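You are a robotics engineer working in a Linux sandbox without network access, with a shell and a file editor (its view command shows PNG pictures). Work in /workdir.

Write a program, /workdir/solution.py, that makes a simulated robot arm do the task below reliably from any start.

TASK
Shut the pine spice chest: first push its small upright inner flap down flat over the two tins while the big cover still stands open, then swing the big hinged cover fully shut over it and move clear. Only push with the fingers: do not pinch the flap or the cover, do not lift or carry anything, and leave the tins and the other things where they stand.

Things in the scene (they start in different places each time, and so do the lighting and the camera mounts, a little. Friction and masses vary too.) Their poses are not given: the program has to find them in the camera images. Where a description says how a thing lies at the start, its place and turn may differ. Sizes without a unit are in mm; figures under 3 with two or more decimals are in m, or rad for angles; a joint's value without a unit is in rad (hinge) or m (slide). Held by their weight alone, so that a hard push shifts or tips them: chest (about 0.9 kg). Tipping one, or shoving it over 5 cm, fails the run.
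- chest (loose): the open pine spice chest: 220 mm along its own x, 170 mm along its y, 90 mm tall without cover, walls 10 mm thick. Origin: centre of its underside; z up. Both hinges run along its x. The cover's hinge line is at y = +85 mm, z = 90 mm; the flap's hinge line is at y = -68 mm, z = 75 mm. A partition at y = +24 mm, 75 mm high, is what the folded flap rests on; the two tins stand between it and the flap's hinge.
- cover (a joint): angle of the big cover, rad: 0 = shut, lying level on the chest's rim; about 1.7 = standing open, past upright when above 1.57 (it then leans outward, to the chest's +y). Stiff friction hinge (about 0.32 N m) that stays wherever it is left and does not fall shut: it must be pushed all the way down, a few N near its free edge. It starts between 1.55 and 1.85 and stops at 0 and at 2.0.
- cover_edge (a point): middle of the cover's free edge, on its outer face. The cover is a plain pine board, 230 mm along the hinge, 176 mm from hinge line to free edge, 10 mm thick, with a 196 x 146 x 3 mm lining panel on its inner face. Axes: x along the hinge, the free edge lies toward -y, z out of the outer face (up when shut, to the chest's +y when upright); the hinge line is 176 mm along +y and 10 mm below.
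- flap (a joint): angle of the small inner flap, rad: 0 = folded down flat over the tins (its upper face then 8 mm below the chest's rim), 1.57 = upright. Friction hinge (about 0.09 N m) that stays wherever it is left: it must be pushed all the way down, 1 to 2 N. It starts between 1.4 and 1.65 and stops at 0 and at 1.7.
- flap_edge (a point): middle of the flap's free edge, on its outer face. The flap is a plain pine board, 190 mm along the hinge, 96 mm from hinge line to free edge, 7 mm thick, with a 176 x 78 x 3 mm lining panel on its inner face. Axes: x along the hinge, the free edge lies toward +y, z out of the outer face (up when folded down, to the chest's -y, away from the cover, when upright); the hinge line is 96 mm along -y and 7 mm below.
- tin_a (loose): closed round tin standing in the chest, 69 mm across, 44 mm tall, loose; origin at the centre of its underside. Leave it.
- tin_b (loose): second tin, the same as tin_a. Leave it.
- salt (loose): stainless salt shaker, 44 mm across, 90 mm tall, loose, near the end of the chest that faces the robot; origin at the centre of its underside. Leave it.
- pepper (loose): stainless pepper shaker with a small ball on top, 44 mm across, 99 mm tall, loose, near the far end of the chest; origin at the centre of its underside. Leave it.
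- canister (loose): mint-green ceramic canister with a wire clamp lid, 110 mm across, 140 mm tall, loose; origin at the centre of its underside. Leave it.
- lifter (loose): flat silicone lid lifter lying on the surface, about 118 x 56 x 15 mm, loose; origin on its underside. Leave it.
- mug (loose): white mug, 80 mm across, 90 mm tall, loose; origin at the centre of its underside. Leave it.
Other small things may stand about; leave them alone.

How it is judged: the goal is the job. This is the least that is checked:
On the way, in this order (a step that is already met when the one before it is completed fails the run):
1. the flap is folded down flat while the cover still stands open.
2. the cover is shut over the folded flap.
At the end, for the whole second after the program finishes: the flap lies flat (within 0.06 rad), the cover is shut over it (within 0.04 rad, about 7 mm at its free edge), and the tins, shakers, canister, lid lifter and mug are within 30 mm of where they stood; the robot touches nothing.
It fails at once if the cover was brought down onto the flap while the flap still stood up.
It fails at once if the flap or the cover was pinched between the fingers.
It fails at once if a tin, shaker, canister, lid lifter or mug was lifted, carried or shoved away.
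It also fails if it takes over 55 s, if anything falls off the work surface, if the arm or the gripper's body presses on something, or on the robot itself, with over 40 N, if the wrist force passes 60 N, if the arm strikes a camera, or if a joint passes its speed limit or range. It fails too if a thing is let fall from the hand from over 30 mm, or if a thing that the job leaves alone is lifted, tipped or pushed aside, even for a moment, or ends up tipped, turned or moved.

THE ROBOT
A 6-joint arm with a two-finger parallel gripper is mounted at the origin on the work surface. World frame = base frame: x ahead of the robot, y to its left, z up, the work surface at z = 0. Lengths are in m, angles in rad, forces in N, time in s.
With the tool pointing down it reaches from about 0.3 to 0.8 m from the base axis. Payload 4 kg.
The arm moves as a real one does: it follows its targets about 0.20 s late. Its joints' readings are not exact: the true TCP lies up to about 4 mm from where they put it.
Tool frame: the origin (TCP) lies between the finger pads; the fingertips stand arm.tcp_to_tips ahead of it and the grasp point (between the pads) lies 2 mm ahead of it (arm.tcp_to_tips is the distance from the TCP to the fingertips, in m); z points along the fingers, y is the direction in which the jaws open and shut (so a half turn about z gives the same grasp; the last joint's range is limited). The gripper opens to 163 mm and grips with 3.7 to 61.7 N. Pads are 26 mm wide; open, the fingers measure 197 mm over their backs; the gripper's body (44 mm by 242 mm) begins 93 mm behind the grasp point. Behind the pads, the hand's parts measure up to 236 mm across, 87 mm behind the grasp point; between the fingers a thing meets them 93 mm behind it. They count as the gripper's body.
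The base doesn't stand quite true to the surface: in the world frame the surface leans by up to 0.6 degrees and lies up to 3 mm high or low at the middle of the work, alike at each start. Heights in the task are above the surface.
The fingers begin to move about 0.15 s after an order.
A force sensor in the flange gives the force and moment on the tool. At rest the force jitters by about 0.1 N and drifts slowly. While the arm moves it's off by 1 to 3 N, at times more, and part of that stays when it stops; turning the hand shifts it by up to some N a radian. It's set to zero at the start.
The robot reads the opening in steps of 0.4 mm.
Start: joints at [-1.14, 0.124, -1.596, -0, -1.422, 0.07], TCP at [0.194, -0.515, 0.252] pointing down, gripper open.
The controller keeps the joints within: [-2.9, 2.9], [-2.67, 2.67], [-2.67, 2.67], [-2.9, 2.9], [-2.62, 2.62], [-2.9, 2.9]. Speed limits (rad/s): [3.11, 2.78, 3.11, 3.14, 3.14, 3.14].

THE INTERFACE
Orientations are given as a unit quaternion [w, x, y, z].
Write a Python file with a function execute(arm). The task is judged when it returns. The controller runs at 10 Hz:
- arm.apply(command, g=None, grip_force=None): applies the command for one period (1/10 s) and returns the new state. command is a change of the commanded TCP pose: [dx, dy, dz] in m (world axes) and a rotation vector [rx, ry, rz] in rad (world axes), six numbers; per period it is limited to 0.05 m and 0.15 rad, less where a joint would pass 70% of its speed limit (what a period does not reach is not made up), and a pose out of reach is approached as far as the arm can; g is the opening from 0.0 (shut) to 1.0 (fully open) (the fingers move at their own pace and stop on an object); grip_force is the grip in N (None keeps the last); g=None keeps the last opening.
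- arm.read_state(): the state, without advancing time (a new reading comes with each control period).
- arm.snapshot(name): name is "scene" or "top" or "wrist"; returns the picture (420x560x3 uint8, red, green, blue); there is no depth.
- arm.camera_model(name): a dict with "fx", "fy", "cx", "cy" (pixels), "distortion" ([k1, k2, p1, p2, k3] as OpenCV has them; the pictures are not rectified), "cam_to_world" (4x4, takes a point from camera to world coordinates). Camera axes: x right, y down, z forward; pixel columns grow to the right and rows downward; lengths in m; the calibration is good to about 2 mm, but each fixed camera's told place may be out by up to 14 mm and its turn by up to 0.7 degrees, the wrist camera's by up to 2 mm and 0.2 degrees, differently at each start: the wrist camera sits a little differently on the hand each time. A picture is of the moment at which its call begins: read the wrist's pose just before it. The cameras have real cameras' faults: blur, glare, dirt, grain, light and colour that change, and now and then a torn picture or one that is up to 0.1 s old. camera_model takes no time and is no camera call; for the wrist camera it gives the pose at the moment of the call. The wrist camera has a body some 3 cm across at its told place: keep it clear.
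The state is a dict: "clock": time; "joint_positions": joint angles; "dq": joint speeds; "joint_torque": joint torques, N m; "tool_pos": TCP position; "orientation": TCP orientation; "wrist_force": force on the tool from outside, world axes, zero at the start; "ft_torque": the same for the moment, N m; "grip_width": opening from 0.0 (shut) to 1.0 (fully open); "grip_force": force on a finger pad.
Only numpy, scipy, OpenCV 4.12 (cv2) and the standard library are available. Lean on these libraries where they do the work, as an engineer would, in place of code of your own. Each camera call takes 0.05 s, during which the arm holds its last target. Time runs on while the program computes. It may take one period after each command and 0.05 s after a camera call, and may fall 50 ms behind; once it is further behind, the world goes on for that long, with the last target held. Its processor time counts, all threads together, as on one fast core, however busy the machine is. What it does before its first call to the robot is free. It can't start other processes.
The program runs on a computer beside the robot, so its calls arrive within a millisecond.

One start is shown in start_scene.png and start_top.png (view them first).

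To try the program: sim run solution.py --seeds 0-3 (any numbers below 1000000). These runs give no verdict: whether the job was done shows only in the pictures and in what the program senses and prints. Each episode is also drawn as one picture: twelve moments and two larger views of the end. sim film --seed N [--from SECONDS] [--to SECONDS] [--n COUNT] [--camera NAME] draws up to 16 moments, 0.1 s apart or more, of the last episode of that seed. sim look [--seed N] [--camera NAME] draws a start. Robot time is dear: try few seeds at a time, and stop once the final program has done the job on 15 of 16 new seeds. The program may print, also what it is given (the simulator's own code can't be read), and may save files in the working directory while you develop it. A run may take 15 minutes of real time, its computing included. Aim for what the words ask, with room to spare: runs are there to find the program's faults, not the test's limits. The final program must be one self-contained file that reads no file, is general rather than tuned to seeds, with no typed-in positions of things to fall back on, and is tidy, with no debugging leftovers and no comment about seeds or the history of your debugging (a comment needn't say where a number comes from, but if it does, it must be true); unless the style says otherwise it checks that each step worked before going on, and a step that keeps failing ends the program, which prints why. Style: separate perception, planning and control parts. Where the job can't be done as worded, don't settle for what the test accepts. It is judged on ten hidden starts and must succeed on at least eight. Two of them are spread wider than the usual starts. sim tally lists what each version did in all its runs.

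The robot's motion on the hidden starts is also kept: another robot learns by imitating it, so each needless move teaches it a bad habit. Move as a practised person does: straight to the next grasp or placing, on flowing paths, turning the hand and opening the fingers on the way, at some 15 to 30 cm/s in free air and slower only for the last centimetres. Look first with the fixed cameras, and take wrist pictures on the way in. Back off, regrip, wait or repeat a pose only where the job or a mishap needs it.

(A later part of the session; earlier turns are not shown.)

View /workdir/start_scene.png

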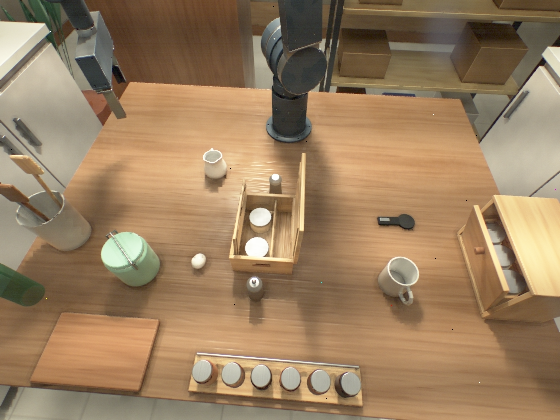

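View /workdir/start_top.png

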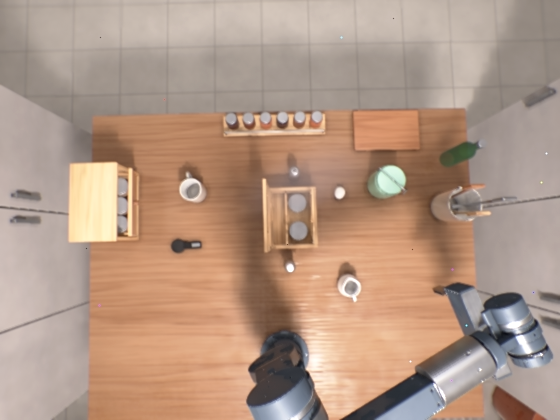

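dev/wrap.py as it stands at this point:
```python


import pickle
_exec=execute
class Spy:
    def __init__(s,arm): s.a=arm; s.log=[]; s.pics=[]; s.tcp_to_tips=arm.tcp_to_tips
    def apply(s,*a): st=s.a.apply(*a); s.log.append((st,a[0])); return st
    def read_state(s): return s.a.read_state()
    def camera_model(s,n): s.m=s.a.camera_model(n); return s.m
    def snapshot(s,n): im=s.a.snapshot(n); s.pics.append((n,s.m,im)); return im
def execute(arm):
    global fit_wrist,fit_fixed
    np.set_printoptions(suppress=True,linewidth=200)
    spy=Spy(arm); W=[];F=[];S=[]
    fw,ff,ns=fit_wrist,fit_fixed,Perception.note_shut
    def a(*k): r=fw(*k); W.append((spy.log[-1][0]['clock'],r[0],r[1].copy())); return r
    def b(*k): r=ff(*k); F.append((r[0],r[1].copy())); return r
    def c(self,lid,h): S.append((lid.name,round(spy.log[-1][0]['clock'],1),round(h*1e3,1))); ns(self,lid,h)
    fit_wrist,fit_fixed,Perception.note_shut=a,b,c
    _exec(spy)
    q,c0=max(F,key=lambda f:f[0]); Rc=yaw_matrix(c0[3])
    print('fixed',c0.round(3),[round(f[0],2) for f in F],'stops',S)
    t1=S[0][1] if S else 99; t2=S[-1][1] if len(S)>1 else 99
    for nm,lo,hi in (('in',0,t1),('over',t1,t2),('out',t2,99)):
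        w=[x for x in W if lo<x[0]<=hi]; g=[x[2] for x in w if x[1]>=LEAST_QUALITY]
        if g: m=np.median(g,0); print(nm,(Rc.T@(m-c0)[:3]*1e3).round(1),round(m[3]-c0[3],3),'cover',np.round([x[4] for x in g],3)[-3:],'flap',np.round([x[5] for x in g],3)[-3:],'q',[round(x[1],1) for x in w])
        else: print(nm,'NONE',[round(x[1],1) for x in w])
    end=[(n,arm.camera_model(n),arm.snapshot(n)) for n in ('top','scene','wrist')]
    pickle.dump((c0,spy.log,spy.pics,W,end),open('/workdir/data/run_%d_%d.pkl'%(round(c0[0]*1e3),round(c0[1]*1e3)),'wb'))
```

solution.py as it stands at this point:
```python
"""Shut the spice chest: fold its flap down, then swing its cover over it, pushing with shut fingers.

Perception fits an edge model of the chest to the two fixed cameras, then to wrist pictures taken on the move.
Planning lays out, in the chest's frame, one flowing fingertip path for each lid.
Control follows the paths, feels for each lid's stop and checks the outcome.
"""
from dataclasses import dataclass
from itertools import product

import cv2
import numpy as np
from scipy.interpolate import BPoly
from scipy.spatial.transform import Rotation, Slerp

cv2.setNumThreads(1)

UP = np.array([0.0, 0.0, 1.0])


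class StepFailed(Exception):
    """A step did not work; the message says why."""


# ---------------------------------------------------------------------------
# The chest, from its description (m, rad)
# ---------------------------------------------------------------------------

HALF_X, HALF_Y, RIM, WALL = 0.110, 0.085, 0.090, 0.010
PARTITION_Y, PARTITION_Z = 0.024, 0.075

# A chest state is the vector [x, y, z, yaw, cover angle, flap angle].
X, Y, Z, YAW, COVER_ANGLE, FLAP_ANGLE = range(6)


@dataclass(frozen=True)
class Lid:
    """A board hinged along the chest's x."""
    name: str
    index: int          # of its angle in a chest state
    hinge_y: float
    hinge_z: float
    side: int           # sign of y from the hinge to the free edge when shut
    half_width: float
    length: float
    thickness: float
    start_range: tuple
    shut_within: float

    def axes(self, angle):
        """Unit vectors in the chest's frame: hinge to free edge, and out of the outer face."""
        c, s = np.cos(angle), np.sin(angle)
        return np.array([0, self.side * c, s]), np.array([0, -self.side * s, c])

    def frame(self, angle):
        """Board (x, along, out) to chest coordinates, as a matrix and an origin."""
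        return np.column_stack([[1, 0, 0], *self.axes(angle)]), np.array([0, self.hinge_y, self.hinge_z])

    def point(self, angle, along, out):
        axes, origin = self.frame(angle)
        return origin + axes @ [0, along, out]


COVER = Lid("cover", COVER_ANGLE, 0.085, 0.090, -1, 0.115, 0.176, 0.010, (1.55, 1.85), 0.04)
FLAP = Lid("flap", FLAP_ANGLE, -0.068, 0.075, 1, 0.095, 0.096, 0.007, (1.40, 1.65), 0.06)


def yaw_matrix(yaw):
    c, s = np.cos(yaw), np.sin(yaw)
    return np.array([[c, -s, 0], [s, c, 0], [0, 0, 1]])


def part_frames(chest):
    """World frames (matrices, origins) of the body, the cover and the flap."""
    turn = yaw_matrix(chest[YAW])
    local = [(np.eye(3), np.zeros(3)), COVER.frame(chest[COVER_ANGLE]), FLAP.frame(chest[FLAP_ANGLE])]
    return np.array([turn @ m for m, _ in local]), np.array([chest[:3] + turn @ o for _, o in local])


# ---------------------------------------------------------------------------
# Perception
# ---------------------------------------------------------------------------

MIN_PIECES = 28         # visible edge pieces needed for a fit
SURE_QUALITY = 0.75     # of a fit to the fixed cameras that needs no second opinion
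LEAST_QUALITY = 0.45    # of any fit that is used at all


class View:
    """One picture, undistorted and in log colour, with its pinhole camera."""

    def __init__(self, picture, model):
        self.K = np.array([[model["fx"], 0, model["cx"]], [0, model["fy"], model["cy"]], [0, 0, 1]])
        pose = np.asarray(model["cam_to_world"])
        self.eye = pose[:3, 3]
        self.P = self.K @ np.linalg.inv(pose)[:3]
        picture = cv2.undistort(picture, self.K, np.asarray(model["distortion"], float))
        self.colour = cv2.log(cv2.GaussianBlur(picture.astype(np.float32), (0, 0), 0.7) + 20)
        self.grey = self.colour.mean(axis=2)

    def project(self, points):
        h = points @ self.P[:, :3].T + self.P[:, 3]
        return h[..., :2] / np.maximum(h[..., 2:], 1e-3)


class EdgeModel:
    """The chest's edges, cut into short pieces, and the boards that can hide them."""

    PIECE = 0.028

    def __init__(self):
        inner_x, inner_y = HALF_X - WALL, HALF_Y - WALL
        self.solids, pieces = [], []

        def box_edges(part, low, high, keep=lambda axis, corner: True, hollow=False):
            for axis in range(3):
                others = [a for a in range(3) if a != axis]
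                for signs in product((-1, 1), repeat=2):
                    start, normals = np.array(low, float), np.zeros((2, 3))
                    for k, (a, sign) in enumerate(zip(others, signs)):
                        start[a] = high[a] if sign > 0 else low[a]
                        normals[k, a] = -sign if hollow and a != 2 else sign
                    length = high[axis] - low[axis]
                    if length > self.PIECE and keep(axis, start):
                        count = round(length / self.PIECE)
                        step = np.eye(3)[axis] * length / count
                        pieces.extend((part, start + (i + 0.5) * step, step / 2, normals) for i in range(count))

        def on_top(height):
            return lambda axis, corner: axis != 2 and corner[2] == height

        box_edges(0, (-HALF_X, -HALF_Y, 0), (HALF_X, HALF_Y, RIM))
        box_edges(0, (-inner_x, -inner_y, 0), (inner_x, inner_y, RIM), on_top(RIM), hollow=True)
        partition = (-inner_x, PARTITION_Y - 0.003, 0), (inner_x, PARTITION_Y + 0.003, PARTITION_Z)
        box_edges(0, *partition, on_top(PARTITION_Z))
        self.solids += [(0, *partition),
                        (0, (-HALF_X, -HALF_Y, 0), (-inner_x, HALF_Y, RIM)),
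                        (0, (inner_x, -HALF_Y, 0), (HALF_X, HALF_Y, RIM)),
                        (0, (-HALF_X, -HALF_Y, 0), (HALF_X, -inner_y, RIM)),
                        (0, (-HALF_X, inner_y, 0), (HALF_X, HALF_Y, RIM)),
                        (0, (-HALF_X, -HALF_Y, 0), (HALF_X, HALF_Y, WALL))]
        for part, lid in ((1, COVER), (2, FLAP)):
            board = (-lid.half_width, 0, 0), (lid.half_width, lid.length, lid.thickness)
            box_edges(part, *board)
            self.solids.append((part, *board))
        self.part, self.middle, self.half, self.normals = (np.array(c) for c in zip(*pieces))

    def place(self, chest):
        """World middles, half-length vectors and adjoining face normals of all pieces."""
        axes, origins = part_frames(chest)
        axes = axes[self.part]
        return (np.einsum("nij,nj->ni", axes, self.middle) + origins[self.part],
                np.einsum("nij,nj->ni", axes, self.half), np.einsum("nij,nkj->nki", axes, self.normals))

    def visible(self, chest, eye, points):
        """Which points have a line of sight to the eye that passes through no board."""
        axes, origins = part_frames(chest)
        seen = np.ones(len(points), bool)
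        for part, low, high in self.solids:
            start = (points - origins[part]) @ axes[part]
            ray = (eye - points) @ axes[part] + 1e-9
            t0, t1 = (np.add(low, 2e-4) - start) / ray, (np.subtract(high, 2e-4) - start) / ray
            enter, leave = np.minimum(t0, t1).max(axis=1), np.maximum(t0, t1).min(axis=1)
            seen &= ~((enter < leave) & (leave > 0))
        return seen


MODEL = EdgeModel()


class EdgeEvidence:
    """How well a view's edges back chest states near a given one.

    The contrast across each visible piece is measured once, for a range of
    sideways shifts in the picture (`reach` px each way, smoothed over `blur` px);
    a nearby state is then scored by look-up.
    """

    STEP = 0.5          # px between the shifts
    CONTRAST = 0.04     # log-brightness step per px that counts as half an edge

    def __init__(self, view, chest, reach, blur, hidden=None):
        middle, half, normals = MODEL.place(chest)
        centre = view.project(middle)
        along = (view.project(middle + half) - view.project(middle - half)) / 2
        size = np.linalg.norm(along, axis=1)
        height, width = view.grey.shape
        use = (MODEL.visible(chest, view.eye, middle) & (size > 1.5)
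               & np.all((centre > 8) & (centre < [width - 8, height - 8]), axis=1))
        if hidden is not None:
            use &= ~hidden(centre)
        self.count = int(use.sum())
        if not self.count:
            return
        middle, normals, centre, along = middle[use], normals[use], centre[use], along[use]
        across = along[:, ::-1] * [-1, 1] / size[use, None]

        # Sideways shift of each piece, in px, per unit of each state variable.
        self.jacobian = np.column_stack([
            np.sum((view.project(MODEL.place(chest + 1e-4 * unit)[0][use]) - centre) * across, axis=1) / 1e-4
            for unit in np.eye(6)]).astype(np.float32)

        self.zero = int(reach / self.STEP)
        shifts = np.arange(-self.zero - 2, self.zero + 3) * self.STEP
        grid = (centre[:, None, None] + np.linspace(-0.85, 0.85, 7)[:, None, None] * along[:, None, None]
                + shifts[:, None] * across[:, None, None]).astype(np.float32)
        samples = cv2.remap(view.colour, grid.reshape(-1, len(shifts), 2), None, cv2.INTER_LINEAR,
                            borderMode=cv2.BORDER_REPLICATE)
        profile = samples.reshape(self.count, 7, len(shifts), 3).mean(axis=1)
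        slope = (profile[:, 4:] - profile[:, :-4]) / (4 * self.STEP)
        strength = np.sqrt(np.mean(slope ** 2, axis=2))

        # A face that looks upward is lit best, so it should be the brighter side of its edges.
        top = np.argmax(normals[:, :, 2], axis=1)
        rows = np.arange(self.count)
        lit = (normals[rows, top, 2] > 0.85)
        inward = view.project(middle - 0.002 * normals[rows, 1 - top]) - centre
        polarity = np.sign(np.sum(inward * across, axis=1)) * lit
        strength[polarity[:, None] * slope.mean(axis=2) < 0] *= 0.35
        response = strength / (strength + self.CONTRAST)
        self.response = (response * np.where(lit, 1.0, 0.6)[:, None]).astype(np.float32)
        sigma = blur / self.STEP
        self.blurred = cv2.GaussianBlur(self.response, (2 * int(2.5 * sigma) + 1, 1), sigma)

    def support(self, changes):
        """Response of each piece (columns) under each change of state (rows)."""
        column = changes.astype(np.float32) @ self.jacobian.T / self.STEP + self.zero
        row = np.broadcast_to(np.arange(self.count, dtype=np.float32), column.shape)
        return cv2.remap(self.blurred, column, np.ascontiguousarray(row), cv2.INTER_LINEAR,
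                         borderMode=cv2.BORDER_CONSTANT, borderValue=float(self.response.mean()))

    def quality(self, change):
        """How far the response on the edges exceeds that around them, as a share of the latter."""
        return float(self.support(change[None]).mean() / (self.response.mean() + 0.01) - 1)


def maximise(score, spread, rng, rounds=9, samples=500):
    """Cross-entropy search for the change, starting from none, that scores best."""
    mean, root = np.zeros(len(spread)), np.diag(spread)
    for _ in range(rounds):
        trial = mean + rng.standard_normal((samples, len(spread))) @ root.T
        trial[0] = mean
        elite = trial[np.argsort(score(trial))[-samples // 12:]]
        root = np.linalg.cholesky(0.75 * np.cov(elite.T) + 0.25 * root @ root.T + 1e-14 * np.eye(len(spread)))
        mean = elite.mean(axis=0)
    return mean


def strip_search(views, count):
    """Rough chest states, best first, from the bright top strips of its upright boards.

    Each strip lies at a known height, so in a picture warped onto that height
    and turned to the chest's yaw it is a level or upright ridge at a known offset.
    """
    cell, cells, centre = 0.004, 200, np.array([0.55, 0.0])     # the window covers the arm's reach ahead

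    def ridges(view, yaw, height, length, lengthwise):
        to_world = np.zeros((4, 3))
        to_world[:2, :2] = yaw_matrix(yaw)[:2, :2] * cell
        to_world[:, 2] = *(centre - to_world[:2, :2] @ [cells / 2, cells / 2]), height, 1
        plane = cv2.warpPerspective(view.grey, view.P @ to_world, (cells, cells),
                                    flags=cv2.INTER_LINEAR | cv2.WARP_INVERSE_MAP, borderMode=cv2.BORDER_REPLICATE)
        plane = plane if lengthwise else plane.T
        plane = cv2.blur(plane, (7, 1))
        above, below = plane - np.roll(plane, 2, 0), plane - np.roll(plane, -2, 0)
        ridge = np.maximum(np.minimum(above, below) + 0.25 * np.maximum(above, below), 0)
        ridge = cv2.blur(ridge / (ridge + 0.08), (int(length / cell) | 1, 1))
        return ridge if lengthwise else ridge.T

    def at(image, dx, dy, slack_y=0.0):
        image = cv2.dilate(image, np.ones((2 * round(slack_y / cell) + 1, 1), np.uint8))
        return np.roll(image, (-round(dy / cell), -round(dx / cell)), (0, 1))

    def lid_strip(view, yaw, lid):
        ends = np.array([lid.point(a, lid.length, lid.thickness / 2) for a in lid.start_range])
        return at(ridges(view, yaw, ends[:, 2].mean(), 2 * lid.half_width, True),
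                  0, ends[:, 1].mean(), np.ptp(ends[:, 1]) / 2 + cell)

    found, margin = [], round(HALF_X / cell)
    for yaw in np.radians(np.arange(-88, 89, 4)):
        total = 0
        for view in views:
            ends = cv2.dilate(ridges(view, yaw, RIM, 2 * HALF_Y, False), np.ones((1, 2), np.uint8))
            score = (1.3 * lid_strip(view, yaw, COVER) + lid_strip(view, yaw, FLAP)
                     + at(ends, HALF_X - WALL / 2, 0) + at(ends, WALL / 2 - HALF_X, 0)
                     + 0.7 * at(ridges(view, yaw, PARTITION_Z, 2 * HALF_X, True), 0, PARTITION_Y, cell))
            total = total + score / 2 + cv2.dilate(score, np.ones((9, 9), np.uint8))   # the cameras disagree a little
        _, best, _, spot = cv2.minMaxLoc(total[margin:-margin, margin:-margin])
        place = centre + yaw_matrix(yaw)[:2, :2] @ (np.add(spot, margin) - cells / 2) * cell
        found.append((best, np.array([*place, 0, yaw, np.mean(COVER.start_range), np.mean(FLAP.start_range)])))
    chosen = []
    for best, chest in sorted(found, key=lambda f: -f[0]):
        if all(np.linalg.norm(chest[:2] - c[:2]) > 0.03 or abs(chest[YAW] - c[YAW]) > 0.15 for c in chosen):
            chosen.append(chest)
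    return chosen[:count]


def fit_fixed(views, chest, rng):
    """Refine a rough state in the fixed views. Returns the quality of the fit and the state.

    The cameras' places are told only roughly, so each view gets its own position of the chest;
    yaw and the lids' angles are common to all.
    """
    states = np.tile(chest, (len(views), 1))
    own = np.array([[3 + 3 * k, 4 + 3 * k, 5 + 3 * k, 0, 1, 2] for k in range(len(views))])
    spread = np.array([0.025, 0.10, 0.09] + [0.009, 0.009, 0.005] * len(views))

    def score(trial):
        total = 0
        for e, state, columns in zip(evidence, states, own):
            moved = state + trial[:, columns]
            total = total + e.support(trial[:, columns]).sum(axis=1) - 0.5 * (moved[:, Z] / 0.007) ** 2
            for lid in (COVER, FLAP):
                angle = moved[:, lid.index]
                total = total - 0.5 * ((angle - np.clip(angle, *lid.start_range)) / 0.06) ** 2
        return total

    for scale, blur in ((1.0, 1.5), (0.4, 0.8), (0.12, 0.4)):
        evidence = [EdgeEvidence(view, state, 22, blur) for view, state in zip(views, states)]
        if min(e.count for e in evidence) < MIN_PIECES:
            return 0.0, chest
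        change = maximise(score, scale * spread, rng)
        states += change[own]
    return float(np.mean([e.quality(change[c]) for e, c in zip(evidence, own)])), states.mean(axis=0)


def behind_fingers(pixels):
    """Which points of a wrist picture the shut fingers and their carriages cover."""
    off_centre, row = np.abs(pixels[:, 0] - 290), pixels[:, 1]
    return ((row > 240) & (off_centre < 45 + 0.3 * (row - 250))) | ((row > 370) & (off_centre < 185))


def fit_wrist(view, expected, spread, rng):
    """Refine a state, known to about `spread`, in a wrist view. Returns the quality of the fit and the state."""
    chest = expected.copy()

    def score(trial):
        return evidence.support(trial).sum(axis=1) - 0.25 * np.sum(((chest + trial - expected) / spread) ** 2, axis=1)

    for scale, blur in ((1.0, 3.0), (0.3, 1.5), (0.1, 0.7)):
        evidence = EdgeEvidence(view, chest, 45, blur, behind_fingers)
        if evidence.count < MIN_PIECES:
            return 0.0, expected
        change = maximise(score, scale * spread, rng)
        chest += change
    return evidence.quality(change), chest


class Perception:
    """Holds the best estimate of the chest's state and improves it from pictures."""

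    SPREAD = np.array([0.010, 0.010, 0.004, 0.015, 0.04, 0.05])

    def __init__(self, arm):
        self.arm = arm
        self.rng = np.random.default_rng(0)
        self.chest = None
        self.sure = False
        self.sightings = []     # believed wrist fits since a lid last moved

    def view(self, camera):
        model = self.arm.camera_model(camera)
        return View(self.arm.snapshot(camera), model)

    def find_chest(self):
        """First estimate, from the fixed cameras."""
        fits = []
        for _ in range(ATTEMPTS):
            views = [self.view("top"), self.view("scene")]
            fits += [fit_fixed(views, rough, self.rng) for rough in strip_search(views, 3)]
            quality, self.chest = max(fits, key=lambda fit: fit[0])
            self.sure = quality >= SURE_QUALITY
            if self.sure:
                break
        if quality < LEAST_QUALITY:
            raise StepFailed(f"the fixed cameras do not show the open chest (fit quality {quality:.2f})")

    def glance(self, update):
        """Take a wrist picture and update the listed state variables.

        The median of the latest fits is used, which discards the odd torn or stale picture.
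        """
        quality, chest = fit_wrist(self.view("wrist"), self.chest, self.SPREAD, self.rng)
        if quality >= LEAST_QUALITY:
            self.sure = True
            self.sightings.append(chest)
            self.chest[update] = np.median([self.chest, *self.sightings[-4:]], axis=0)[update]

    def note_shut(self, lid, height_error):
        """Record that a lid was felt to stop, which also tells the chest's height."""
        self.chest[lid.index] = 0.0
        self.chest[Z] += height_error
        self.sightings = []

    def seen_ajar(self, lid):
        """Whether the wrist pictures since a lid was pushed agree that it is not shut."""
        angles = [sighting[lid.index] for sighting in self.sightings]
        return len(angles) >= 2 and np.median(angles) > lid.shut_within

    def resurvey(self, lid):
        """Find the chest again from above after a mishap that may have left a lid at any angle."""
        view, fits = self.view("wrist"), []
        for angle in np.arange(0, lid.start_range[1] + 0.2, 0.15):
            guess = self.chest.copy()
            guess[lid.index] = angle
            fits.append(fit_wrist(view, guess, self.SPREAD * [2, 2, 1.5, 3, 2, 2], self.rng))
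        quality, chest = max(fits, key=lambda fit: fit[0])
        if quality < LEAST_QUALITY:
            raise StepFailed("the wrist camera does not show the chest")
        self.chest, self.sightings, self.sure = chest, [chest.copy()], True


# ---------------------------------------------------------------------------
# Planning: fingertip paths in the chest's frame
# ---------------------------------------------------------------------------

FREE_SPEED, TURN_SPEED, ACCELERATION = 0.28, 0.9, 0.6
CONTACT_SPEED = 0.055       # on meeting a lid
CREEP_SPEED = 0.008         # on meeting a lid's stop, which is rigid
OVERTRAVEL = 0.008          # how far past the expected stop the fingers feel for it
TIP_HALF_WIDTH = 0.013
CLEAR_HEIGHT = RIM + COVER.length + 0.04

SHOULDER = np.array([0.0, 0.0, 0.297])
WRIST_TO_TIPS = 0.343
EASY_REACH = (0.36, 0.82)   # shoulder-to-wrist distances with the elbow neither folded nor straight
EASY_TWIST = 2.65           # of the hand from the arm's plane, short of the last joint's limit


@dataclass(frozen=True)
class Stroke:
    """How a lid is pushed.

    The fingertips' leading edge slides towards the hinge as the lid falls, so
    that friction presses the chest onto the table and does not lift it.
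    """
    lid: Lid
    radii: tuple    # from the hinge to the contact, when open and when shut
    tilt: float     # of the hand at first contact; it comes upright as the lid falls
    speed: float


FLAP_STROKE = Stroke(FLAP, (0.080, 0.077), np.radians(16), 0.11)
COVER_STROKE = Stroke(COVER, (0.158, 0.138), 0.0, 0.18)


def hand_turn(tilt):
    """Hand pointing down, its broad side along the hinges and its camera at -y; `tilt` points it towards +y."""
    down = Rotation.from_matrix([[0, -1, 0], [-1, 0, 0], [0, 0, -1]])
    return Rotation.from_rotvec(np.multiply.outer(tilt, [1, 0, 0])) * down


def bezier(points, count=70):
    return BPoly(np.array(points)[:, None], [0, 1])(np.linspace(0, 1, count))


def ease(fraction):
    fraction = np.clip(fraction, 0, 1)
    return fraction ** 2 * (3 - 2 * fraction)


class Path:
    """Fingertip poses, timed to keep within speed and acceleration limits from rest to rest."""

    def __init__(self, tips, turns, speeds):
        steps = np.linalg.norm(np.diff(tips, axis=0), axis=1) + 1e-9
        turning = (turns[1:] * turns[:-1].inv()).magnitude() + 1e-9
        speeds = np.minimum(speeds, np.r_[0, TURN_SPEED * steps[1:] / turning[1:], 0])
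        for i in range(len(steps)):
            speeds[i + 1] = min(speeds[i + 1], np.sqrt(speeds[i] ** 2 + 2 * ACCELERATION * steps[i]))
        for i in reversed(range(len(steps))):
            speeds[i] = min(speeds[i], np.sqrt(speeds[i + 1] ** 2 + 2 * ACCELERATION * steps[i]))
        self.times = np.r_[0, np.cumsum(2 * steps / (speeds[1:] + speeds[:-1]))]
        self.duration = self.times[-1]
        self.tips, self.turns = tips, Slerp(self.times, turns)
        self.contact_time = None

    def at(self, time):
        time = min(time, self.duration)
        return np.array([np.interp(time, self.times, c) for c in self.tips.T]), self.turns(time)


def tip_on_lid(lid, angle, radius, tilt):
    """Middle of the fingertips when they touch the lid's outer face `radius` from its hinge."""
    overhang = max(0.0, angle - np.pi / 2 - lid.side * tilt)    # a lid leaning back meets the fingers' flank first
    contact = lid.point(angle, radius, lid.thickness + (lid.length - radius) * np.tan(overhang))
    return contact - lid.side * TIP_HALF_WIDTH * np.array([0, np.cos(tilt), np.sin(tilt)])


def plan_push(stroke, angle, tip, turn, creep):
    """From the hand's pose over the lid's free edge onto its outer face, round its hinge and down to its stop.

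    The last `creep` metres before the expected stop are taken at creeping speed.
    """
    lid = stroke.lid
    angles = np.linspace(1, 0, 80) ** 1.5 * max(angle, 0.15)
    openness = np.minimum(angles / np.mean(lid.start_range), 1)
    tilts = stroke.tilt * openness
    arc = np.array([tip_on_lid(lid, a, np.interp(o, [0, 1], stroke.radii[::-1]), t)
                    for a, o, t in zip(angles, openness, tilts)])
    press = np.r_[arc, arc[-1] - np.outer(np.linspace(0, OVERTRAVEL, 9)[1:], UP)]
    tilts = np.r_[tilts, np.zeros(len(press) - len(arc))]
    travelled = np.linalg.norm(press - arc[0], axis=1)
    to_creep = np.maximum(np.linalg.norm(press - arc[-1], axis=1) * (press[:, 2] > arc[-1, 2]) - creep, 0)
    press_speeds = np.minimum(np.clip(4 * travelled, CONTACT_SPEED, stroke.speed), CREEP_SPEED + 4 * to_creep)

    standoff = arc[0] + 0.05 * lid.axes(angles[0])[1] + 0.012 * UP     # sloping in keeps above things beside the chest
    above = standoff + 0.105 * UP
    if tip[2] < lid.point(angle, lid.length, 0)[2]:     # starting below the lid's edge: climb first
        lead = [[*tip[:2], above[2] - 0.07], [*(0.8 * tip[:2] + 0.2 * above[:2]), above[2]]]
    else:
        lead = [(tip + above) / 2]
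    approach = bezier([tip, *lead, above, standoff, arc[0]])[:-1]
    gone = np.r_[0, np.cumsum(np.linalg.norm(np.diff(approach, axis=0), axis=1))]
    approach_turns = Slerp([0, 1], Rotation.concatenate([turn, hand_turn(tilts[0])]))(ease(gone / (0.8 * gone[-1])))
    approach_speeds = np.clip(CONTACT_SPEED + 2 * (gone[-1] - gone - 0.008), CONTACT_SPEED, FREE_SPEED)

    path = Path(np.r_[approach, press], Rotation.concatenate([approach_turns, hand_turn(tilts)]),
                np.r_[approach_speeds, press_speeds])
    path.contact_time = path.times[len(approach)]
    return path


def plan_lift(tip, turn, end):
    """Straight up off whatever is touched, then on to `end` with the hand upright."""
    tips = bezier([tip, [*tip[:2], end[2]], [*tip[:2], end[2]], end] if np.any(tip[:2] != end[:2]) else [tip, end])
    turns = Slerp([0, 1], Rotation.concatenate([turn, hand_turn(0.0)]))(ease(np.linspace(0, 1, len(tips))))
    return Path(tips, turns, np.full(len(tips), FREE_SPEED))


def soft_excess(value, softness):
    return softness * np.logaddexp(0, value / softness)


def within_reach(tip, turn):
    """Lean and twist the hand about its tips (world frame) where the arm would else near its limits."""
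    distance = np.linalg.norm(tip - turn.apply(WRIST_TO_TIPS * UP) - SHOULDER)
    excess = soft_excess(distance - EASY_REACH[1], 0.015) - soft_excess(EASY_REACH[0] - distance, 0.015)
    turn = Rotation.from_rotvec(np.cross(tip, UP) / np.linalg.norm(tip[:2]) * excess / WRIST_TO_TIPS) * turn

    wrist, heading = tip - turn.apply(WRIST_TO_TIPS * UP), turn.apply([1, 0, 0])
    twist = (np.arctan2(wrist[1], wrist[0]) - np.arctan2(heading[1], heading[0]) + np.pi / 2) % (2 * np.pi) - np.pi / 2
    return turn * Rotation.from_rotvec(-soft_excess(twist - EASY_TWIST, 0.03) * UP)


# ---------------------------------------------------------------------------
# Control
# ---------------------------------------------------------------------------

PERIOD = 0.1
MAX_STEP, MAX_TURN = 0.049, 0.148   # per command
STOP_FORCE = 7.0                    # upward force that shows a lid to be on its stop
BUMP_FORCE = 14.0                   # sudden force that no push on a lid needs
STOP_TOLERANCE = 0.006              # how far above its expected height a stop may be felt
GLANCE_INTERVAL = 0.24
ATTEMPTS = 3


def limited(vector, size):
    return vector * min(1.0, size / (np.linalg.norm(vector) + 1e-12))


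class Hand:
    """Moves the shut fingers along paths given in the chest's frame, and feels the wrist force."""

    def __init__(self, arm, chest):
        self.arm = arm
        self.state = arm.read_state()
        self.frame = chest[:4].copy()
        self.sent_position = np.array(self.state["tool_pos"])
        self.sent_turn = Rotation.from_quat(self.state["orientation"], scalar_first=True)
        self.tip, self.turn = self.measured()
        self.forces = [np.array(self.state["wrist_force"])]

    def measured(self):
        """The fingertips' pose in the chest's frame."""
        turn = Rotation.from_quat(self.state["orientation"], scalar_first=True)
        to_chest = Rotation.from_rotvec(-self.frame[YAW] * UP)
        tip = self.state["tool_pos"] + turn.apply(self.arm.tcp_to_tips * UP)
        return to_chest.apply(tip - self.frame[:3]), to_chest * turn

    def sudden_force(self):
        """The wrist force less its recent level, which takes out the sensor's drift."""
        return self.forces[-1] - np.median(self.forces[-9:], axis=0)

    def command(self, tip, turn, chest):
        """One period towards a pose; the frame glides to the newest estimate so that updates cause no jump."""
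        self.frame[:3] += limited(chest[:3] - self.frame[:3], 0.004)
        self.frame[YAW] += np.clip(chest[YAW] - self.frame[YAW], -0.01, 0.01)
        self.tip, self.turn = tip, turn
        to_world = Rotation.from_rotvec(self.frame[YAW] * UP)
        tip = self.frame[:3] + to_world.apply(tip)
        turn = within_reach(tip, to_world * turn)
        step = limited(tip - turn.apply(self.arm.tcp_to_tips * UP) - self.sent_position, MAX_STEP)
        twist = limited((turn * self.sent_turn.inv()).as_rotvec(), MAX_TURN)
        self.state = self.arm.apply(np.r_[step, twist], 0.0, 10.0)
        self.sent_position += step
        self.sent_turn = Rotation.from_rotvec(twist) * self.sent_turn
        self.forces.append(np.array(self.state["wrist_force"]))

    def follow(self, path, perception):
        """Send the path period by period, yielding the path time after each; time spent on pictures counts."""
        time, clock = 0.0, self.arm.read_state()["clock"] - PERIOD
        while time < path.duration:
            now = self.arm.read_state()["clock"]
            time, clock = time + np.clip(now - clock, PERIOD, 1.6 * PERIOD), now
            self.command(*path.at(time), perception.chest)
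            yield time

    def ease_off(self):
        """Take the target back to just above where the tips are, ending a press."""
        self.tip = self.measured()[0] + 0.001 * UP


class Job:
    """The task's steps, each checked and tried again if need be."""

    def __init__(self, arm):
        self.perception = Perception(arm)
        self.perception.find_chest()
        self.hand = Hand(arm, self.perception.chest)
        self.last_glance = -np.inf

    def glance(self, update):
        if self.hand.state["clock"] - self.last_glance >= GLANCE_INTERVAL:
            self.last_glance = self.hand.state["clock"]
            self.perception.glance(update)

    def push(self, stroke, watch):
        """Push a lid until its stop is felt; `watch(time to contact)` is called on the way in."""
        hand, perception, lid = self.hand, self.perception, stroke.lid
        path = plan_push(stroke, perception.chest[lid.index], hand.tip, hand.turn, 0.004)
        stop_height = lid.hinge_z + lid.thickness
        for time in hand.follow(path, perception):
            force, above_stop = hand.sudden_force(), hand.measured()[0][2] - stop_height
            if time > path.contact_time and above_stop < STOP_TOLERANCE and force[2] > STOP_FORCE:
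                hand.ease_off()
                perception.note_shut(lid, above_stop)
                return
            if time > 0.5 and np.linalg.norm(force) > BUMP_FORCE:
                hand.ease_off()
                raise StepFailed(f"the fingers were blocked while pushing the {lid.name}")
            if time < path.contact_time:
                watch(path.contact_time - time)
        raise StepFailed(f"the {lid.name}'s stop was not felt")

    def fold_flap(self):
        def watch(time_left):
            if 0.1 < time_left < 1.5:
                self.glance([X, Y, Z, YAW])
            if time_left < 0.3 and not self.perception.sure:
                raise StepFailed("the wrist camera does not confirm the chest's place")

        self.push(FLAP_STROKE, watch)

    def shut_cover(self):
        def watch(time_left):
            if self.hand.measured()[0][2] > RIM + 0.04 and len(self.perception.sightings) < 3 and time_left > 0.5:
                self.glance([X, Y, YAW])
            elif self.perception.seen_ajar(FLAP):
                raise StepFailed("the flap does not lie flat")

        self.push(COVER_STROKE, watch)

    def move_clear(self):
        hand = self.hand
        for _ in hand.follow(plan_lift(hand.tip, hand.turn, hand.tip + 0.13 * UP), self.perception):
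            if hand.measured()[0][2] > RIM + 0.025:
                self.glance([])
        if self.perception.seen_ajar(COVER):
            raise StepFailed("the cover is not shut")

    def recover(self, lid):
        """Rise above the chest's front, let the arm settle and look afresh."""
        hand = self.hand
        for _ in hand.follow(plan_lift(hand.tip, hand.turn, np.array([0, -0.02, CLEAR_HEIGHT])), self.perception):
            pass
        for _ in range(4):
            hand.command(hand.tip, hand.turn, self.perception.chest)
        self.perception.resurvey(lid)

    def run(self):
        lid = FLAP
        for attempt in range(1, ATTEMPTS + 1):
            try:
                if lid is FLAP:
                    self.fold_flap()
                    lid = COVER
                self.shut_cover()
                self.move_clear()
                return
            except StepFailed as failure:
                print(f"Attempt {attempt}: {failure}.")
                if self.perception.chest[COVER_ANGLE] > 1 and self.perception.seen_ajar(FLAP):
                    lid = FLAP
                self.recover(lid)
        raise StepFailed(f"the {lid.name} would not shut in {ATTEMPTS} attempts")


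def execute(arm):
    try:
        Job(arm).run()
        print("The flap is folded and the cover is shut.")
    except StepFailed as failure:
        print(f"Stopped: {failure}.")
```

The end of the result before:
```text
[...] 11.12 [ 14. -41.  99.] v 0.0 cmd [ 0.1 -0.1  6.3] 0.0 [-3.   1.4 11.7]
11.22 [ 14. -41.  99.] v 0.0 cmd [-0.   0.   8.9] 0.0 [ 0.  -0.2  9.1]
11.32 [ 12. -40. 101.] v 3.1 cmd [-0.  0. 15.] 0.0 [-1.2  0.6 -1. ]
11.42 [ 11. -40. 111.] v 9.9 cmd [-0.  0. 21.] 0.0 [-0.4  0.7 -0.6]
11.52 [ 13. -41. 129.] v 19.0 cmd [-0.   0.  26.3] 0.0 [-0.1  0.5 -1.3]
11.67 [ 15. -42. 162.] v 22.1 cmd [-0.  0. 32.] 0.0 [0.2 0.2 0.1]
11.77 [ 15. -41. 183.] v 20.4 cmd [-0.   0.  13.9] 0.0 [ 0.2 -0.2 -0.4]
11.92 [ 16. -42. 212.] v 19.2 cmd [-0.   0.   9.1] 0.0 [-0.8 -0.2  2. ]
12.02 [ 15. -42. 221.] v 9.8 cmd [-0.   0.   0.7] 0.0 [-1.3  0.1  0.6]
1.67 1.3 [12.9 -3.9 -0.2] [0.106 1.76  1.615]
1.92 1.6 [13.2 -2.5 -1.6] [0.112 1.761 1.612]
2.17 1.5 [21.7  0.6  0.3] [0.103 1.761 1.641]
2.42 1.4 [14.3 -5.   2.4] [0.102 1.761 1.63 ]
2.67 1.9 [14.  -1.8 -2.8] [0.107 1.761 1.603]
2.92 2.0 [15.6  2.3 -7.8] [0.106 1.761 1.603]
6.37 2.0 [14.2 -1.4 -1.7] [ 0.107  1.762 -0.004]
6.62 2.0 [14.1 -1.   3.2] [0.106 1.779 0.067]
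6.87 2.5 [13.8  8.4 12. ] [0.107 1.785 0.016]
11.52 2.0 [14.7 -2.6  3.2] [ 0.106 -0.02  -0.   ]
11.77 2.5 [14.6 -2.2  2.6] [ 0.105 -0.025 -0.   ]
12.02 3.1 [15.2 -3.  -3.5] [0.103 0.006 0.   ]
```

```bash
cd /workdir; python3 - <<'E'
s=open('solution.py').read()
def rep(a,b):
    global s
    assert s.count(a)==1,a
    s=s.replace(a,b)
rep('''class Perception:
''','''def fuse_positions(prior, prior_spread, positions, drifts):
    """Robust weighted mean of positions seen from a moving camera.

    A stale picture displaces its position by up to the camera's drift over one
    period, so each position counts for little in that direction.
    """
    positions = np.array([prior, *positions])
    weights = np.linalg.inv([np.diag(np.square(prior_spread))]
                            + [0.0015 ** 2 * np.eye(3) + np.outer(d, d) + 0.01 * (d @ d) * np.eye(3) for d in drifts])
    mean = np.median(positions, axis=0)
    for _ in range(5):
        errors = positions - mean
        trusted = weights / (1 + np.einsum("ni,nij,nj->n", errors, weights, errors) / 4)[:, None, None]
        mean = np.linalg.solve(trusted.sum(axis=0), np.einsum("nij,nj->i", trusted, positions))
    return mean


class Perception:
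''')
a=s.index('    def glance(self, update):\n        """Take'); b=s.index('    def resurvey')
s=s[:a]+'''    def adopt(self, chest, position_spread):
        """Start afresh from a state whose position is known to about `position_spread`."""
        self.chest, self.prior = chest, (chest[:3].copy(), position_spread)
        self.sightings, self.drifts = [], []

    def glance(self, drift):
        """Improve the estimate from a wrist picture; `drift` is the hand's motion over the last period."""
        quality, chest = fit_wrist(self.view("wrist"), self.chest, self.SPREAD, self.rng)
        if quality >= LEAST_QUALITY:
            self.sure = True
            self.sightings.append(chest)
            self.drifts.append(drift)
            self.chest[:3] = fuse_positions(*self.prior, [s[:3] for s in self.sightings], self.drifts)
            self.chest[YAW] = np.median([s[YAW] for s in (self.chest, *self.sightings[-4:])])

    def note_shut(self, lid, height_error):
        """Record that a lid was felt to stop, which also tells the chest's height."""
        self.chest[lid.index] = 0.0
        self.chest[Z] += height_error
        self.adopt(self.chest, (0.003, 0.003, 0.0002))

    def seen_ajar(self, lid):
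        """Whether the wrist pictures since a lid was pushed all show that it is not shut."""
        return len(self.sightings) >= 2 and all(s[lid.index] > lid.shut_within for s in self.sightings)

'''+s[b:]
rep("        self.chest, self.sightings, self.sure = chest, [chest.copy()], True\n","        self.sure = True\n        self.adopt(chest, (0.003, 0.003, 0.002))\n")
rep("quality, self.chest = max(fits","quality, chest = max(fits")
rep('''(fit quality {quality:.2f})")
''','''(fit quality {quality:.2f})")
        self.adopt(chest, (0.012, 0.012, 0.004))
''')
rep('''        self.chest = None
        self.sure = False
        self.sightings = []     # believed wrist fits since a lid last moved
''','''        self.chest = self.prior = None
        self.sure = False
        self.sightings, self.drifts = [], []    # wrist fits since a lid last moved
''')
rep("X, Y, Z, YAW, COVER_ANGLE, FLAP_ANGLE = range(6)","Z, YAW, COVER_ANGLE, FLAP_ANGLE = 2, 3, 4, 5")
rep('''    speed: float
''','''    speed: float
    creep: float    # distance before the expected stop that is taken at creeping speed
''')
rep("np.radians(16), 0.11)","np.radians(16), 0.12, 0.003)")
rep("0.0, 0.18)","0.0, 0.18, 0.0015)")
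rep('''def plan_push(stroke, angle, tip, turn, creep):
    """From the hand's pose over the lid's free edge onto its outer face, round its hinge and down to its stop.

    The last `creep` metres before the expected stop are taken at creeping speed.
    """
''','''def plan_push(stroke, angle, tip, turn):
    """From the hand's pose over the lid's free edge onto its outer face, round its hinge and down to its stop."""
''')
rep("np.minimum(angles / np.mean(lid.start_range), 1)","angles / max(angle, lid.start_range[0])")
rep("np.interp(o, [0, 1]","np.interp(o ** 2, [0, 1]")
rep("- creep, 0)","- stroke.creep, 0)")
rep("hand.turn, 0.004)","hand.turn)")
rep('''        self.state = self.arm.apply(np.r_[step, twist], 0.0, 10.0)
''','''        before, self.state = self.state, self.arm.apply(np.r_[step, twist], 0.0, GRIP_FORCE)
        self.drift = (self.state["tool_pos"] - before["tool_pos"]) * PERIOD / (self.state["clock"] - before["clock"])
''')
rep('''        self.forces = [np.array(self.state["wrist_force"])]
''','''        self.forces = [np.array(self.state["wrist_force"])]
        self.drift = np.zeros(3)
''')
rep("GLANCE_INTERVAL = 0.24\n","GRIP_FORCE = 10.0                   # holds the empty fingers together\nGLANCE_INTERVAL = 0.24              # s between wrist pictures\n")
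rep("def glance(self, update):","def glance(self):")
rep("self.perception.glance(update)","self.perception.glance(self.hand.drift)")
rep("if 0.1 < time_left < 1.5:","if time_left < 1.3:")
for k in ("[X, Y, Z, YAW]","[X, Y, YAW]","[]"): rep(f"self.glance({k})","self.glance()")
rep("ATTEMPTS = 3\n","")
rep("UP = np.array([0.0, 0.0, 1.0])\n","UP = np.array([0.0, 0.0, 1.0])\nATTEMPTS = 3\n")
rep('''    tips = bezier([tip, [*tip[:2], end[2]], [*tip[:2], end[2]], end] if np.any(tip[:2] != end[:2]) else [tip, end])
''','''    corner = [*tip[:2], end[2]]
    tips = bezier([tip, corner, corner, end])
''')
rep('''        return self.forces[-1] - np.median''','''        return self.forces[-1] - np.median''')
open('solution.py','w').write(s)
E
sed -i 's/round(h\*1e3,1)/round(float(h)*1e3,1)/' dev/wrap.py
cat > dev/fault.py <<'E'

# fault injection: the first push of each lid stops part-way
_pp=plan_push; _n={}
def plan_push(stroke,angle,tip,turn):
    p=_pp(stroke,angle,tip,turn); _n[stroke.lid.name]=_n.get(stroke.lid.name,0)+1
    print('plan',stroke.lid.name,round(angle,2))
    if _n[stroke.lid.name]==1: p.duration=p.contact_time+(0.75 if stroke.lid is FLAP else 1.3)
    return p
E
cat solution.py dev/fault.py dev/wrap.py > dev/try_fault.py; cat solution.py dev/wrap.py > dev/try2.py;  sim run dev/try_fault.py --seeds 8; sim run dev/try2.py --seeds 13,21
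```

```text
seed 8: ran (18.71 s, 1.26 s of it while the program computed)
  peaks (forces smoothed over 0.04 s; joint_speed as a share of its limit): {'wrist_N': 14.19, 'joint_speed': 0.19}
  printed:
    plan flap 1.4
    Attempt 1: the flap's stop was not felt.
    plan flap 0.55
    plan cover 1.66
    Attempt 2: the cover's stop was not felt.
    plan cover 0.48
    Attempt 3: the flap does not lie flat.
    Stopped: the cover would not shut in 3 attempts.
    fixed [ 0.458  0.183 -0.005  0.612  1.659  1.397] [1.15, 0.47, 0.17] stops [('flap', 9.6, 1.8)]
    in [ 4.1 12.6  1. ] 0.008 cover [1.666 1.664 1.661] flap [0.558 0.581 0.567] q [1.7, 1.7, 1.5, 1.8, 1.7, 1.8, 2.3, 2.4, 2.6, 2.5, 2.5, 2.5, 2.5, 2.0, 2.0, 1.9, 2.1, 2.1, 2.1, 2.4, 2.4, 2.3, 1.8, 2.1]
    over [ 4.1 12.6  1. ] 0.008 cover [1.639 1.811 1.936] flap [0.024 0.022 0.027] q [2.2, 2.2, 2.9, 1.3, 1.3, 1.9, 1.9, 2.1, 1.8, 1.4, 1.3, 1.3, 1.1, 1.1, 1.1, 1.2, 1.2, 2.1, 2.2, 2.3, 1.3, 1.2, 1.9, 1.9, 2.1, 2.1, 1.4, 1.3, 1.2, 1.1, 1.1, 1.1, 1.2, 1.2]
    out NONE []
seed 8 drawn, picture: /workdir/pics/film_30_8.png
1 run
seed 13: ran (13.43 s, 0.33 s of it while the program computed)
  peaks (forces smoothed over 0.04 s; joint_speed as a share of its limit): {'wrist_N': 14.71, 'joint_speed': 0.3}
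  printed:
    The flap is folded and the cover is shut.
    fixed [ 0.648  0.056 -0.002 -0.375  1.716  1.542] [0.99, 0.52, 0.37] stops [('flap', 6.0, -0.8), ('cover', 10.9, 0.2)]
    in [ 4.6 -1.6 -2.8] 0.008 cover [1.716 1.716 1.716] flap [1.518 1.523 1.52 ] q [0.0, 1.4, 1.7, 1.8, 1.7]
    over [ 1.9 -3.6 -1. ] 0.004 cover [1.716 1.72  1.733] flap [-0.    -0.002  0.008] q [2.0, 2.3, 2.3]
    out [ 1.8 -3.2  3.1] 0.004 cover [ 0.013  0.018 -0.   ] flap [-0.     0.001 -0.   ] q [2.4, 3.0, 3.2]
seed 21: ran (12.77 s, 0.33 s of it while the program computed)
  peaks (forces smoothed over 0.04 s; joint_speed as a share of its limit): {'wrist_N': 14.34, 'joint_speed': 0.38}
  printed:
    The flap is folded and the cover is shut.
    fixed [ 0.531 -0.098  0.    -0.721  1.698  1.53 ] [1.27, 0.58, 0.57] stops [('flap', 5.4, -0.7), ('cover', 10.3, 0.2)]
    in [ 3.6 -5.6 -3. ] 0.007 cover [1.698 1.699 1.697] flap [1.532 1.52  1.52 ] q [0.0, 0.0, 1.8, 1.8, 2.0, 2.0]
    over [ 3.6 -3.5 -0.5] 0.006 cover [1.697 1.717 1.725] flap [0.074 0.023 0.009] q [1.5, 2.1, 2.0]
    out [ 3.3 -2.4 -3.8] 0.005 cover [ 0.006  0.003 -0.011] flap [-0. -0. -0.] q [1.9, 2.1, 2.5]
seed 13 drawn, picture: /workdir/pics/film_32_13.png
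seed 21 drawn, picture: /workdir/pics/film_32_21.png
2 run
```

```bash
cd /workdir; python3 - <<'E'
s=open('solution.py').read()
a=s.index('    def shut_cover(self):'); b=s.index('def execute')
s=s[:a]+'''    def flap_seen_up(self):
        """The flap can be judged only while the cover stands open."""
        return self.perception.chest[COVER_ANGLE] > 1.3 and self.perception.seen_ajar(FLAP)

    def shut_cover(self):
        def watch(time_left):
            if len(self.perception.sightings) < 3 and time_left > 0.5:
                if self.hand.measured()[0][2] > RIM + 0.04:
                    self.glance()
            elif self.flap_seen_up():
                raise StepFailed("the flap does not lie flat")

        self.push(COVER_STROKE, watch)

    def move_clear(self):
        hand = self.hand
        for _ in hand.follow(plan_lift(hand.tip, hand.turn, hand.tip + 0.13 * UP), self.perception):
            if hand.measured()[0][2] > RIM + 0.025:
                self.glance()
        if self.perception.seen_ajar(COVER):
            raise StepFailed("the cover is not shut")

    def rise_above_chest(self):
        hand = self.hand
        for _ in hand.follow(plan_lift(hand.tip, hand.turn, np.array([0, -0.02, CLEAR_HEIGHT])), self.perception):
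            pass
        for _ in range(3):      # the arm follows late
            hand.command(hand.tip, hand.turn, self.perception.chest)

    def run(self):
        lid, failures = FLAP, {FLAP: 0, COVER: 0}
        while True:
            try:
                if lid is FLAP:
                    self.fold_flap()
                    lid = COVER
                self.shut_cover()
                self.move_clear()
                return
            except StepFailed as failure:
                if self.flap_seen_up():
                    lid = FLAP
                failures[lid] += 1
                self.rise_above_chest()
                if failures[lid] == ATTEMPTS:
                    raise StepFailed(f"{failure}, after {ATTEMPTS} attempts") from failure
                print(f"Trying again: {failure}.")
                self.perception.resurvey(lid)


'''+s[b:]
open('solution.py','w').write(s)
E
cat solution.py dev/fault.py dev/wrap.py > dev/try_fault.py; sim run dev/try_fault.py --seeds 8; sed -n '/^MIN_PIECES/,$p' solution.py | awk 'length>120' 
```

```text
seed 8: ran (20.06 s, 0.91 s of it while the program computed)
  peaks (forces smoothed over 0.04 s; joint_speed as a share of its limit): {'wrist_N': 17.99, 'joint_speed': 0.19}
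  printed:
    plan flap 1.4
    Trying again: the flap's stop was not felt.
    plan flap 0.55
    plan cover 1.66
    Trying again: the cover's stop was not felt.
    plan cover 0.48
    The flap is folded and the cover is shut.
    fixed [ 0.458  0.183 -0.005  0.612  1.659  1.397] [1.15, 0.47, 0.17] stops [('flap', 9.4, 1.5), ('cover', 17.6, 0.7)]
    in [ 4.1 12.6  1.2] 0.008 cover [1.667 1.665 1.662] flap [0.561 0.571 0.565] q [1.7, 1.7, 1.5, 1.8, 1.7, 1.8, 2.3, 2.4, 2.6, 2.5, 2.5, 2.5, 2.5, 2.0, 2.0, 1.9, 2.1, 2.1, 2.1, 2.4, 2.4, 2.3, 2.1, 2.1]
    over [ 4.2 12.7  1.4] 0.008 cover [0.476 0.475 0.479] flap [0.065 0.066 0.065] q [1.8, 2.5, 2.8, 1.3, 1.2, 1.8, 2.1, 2.1, 1.8, 1.4, 1.3, 1.3, 1.1, 1.2, 1.2, 1.2, 1.2, 2.1, 2.3, 2.1]
    out [ 3.1 13.5  1.8] 0.007 cover [-0.011 -0.007 -0.004] flap [0.054 0.053 0.053] q [3.1, 3.1, 3.5]
seed 8 drawn, picture: /workdir/pics/film_33_8.png
1 run
```

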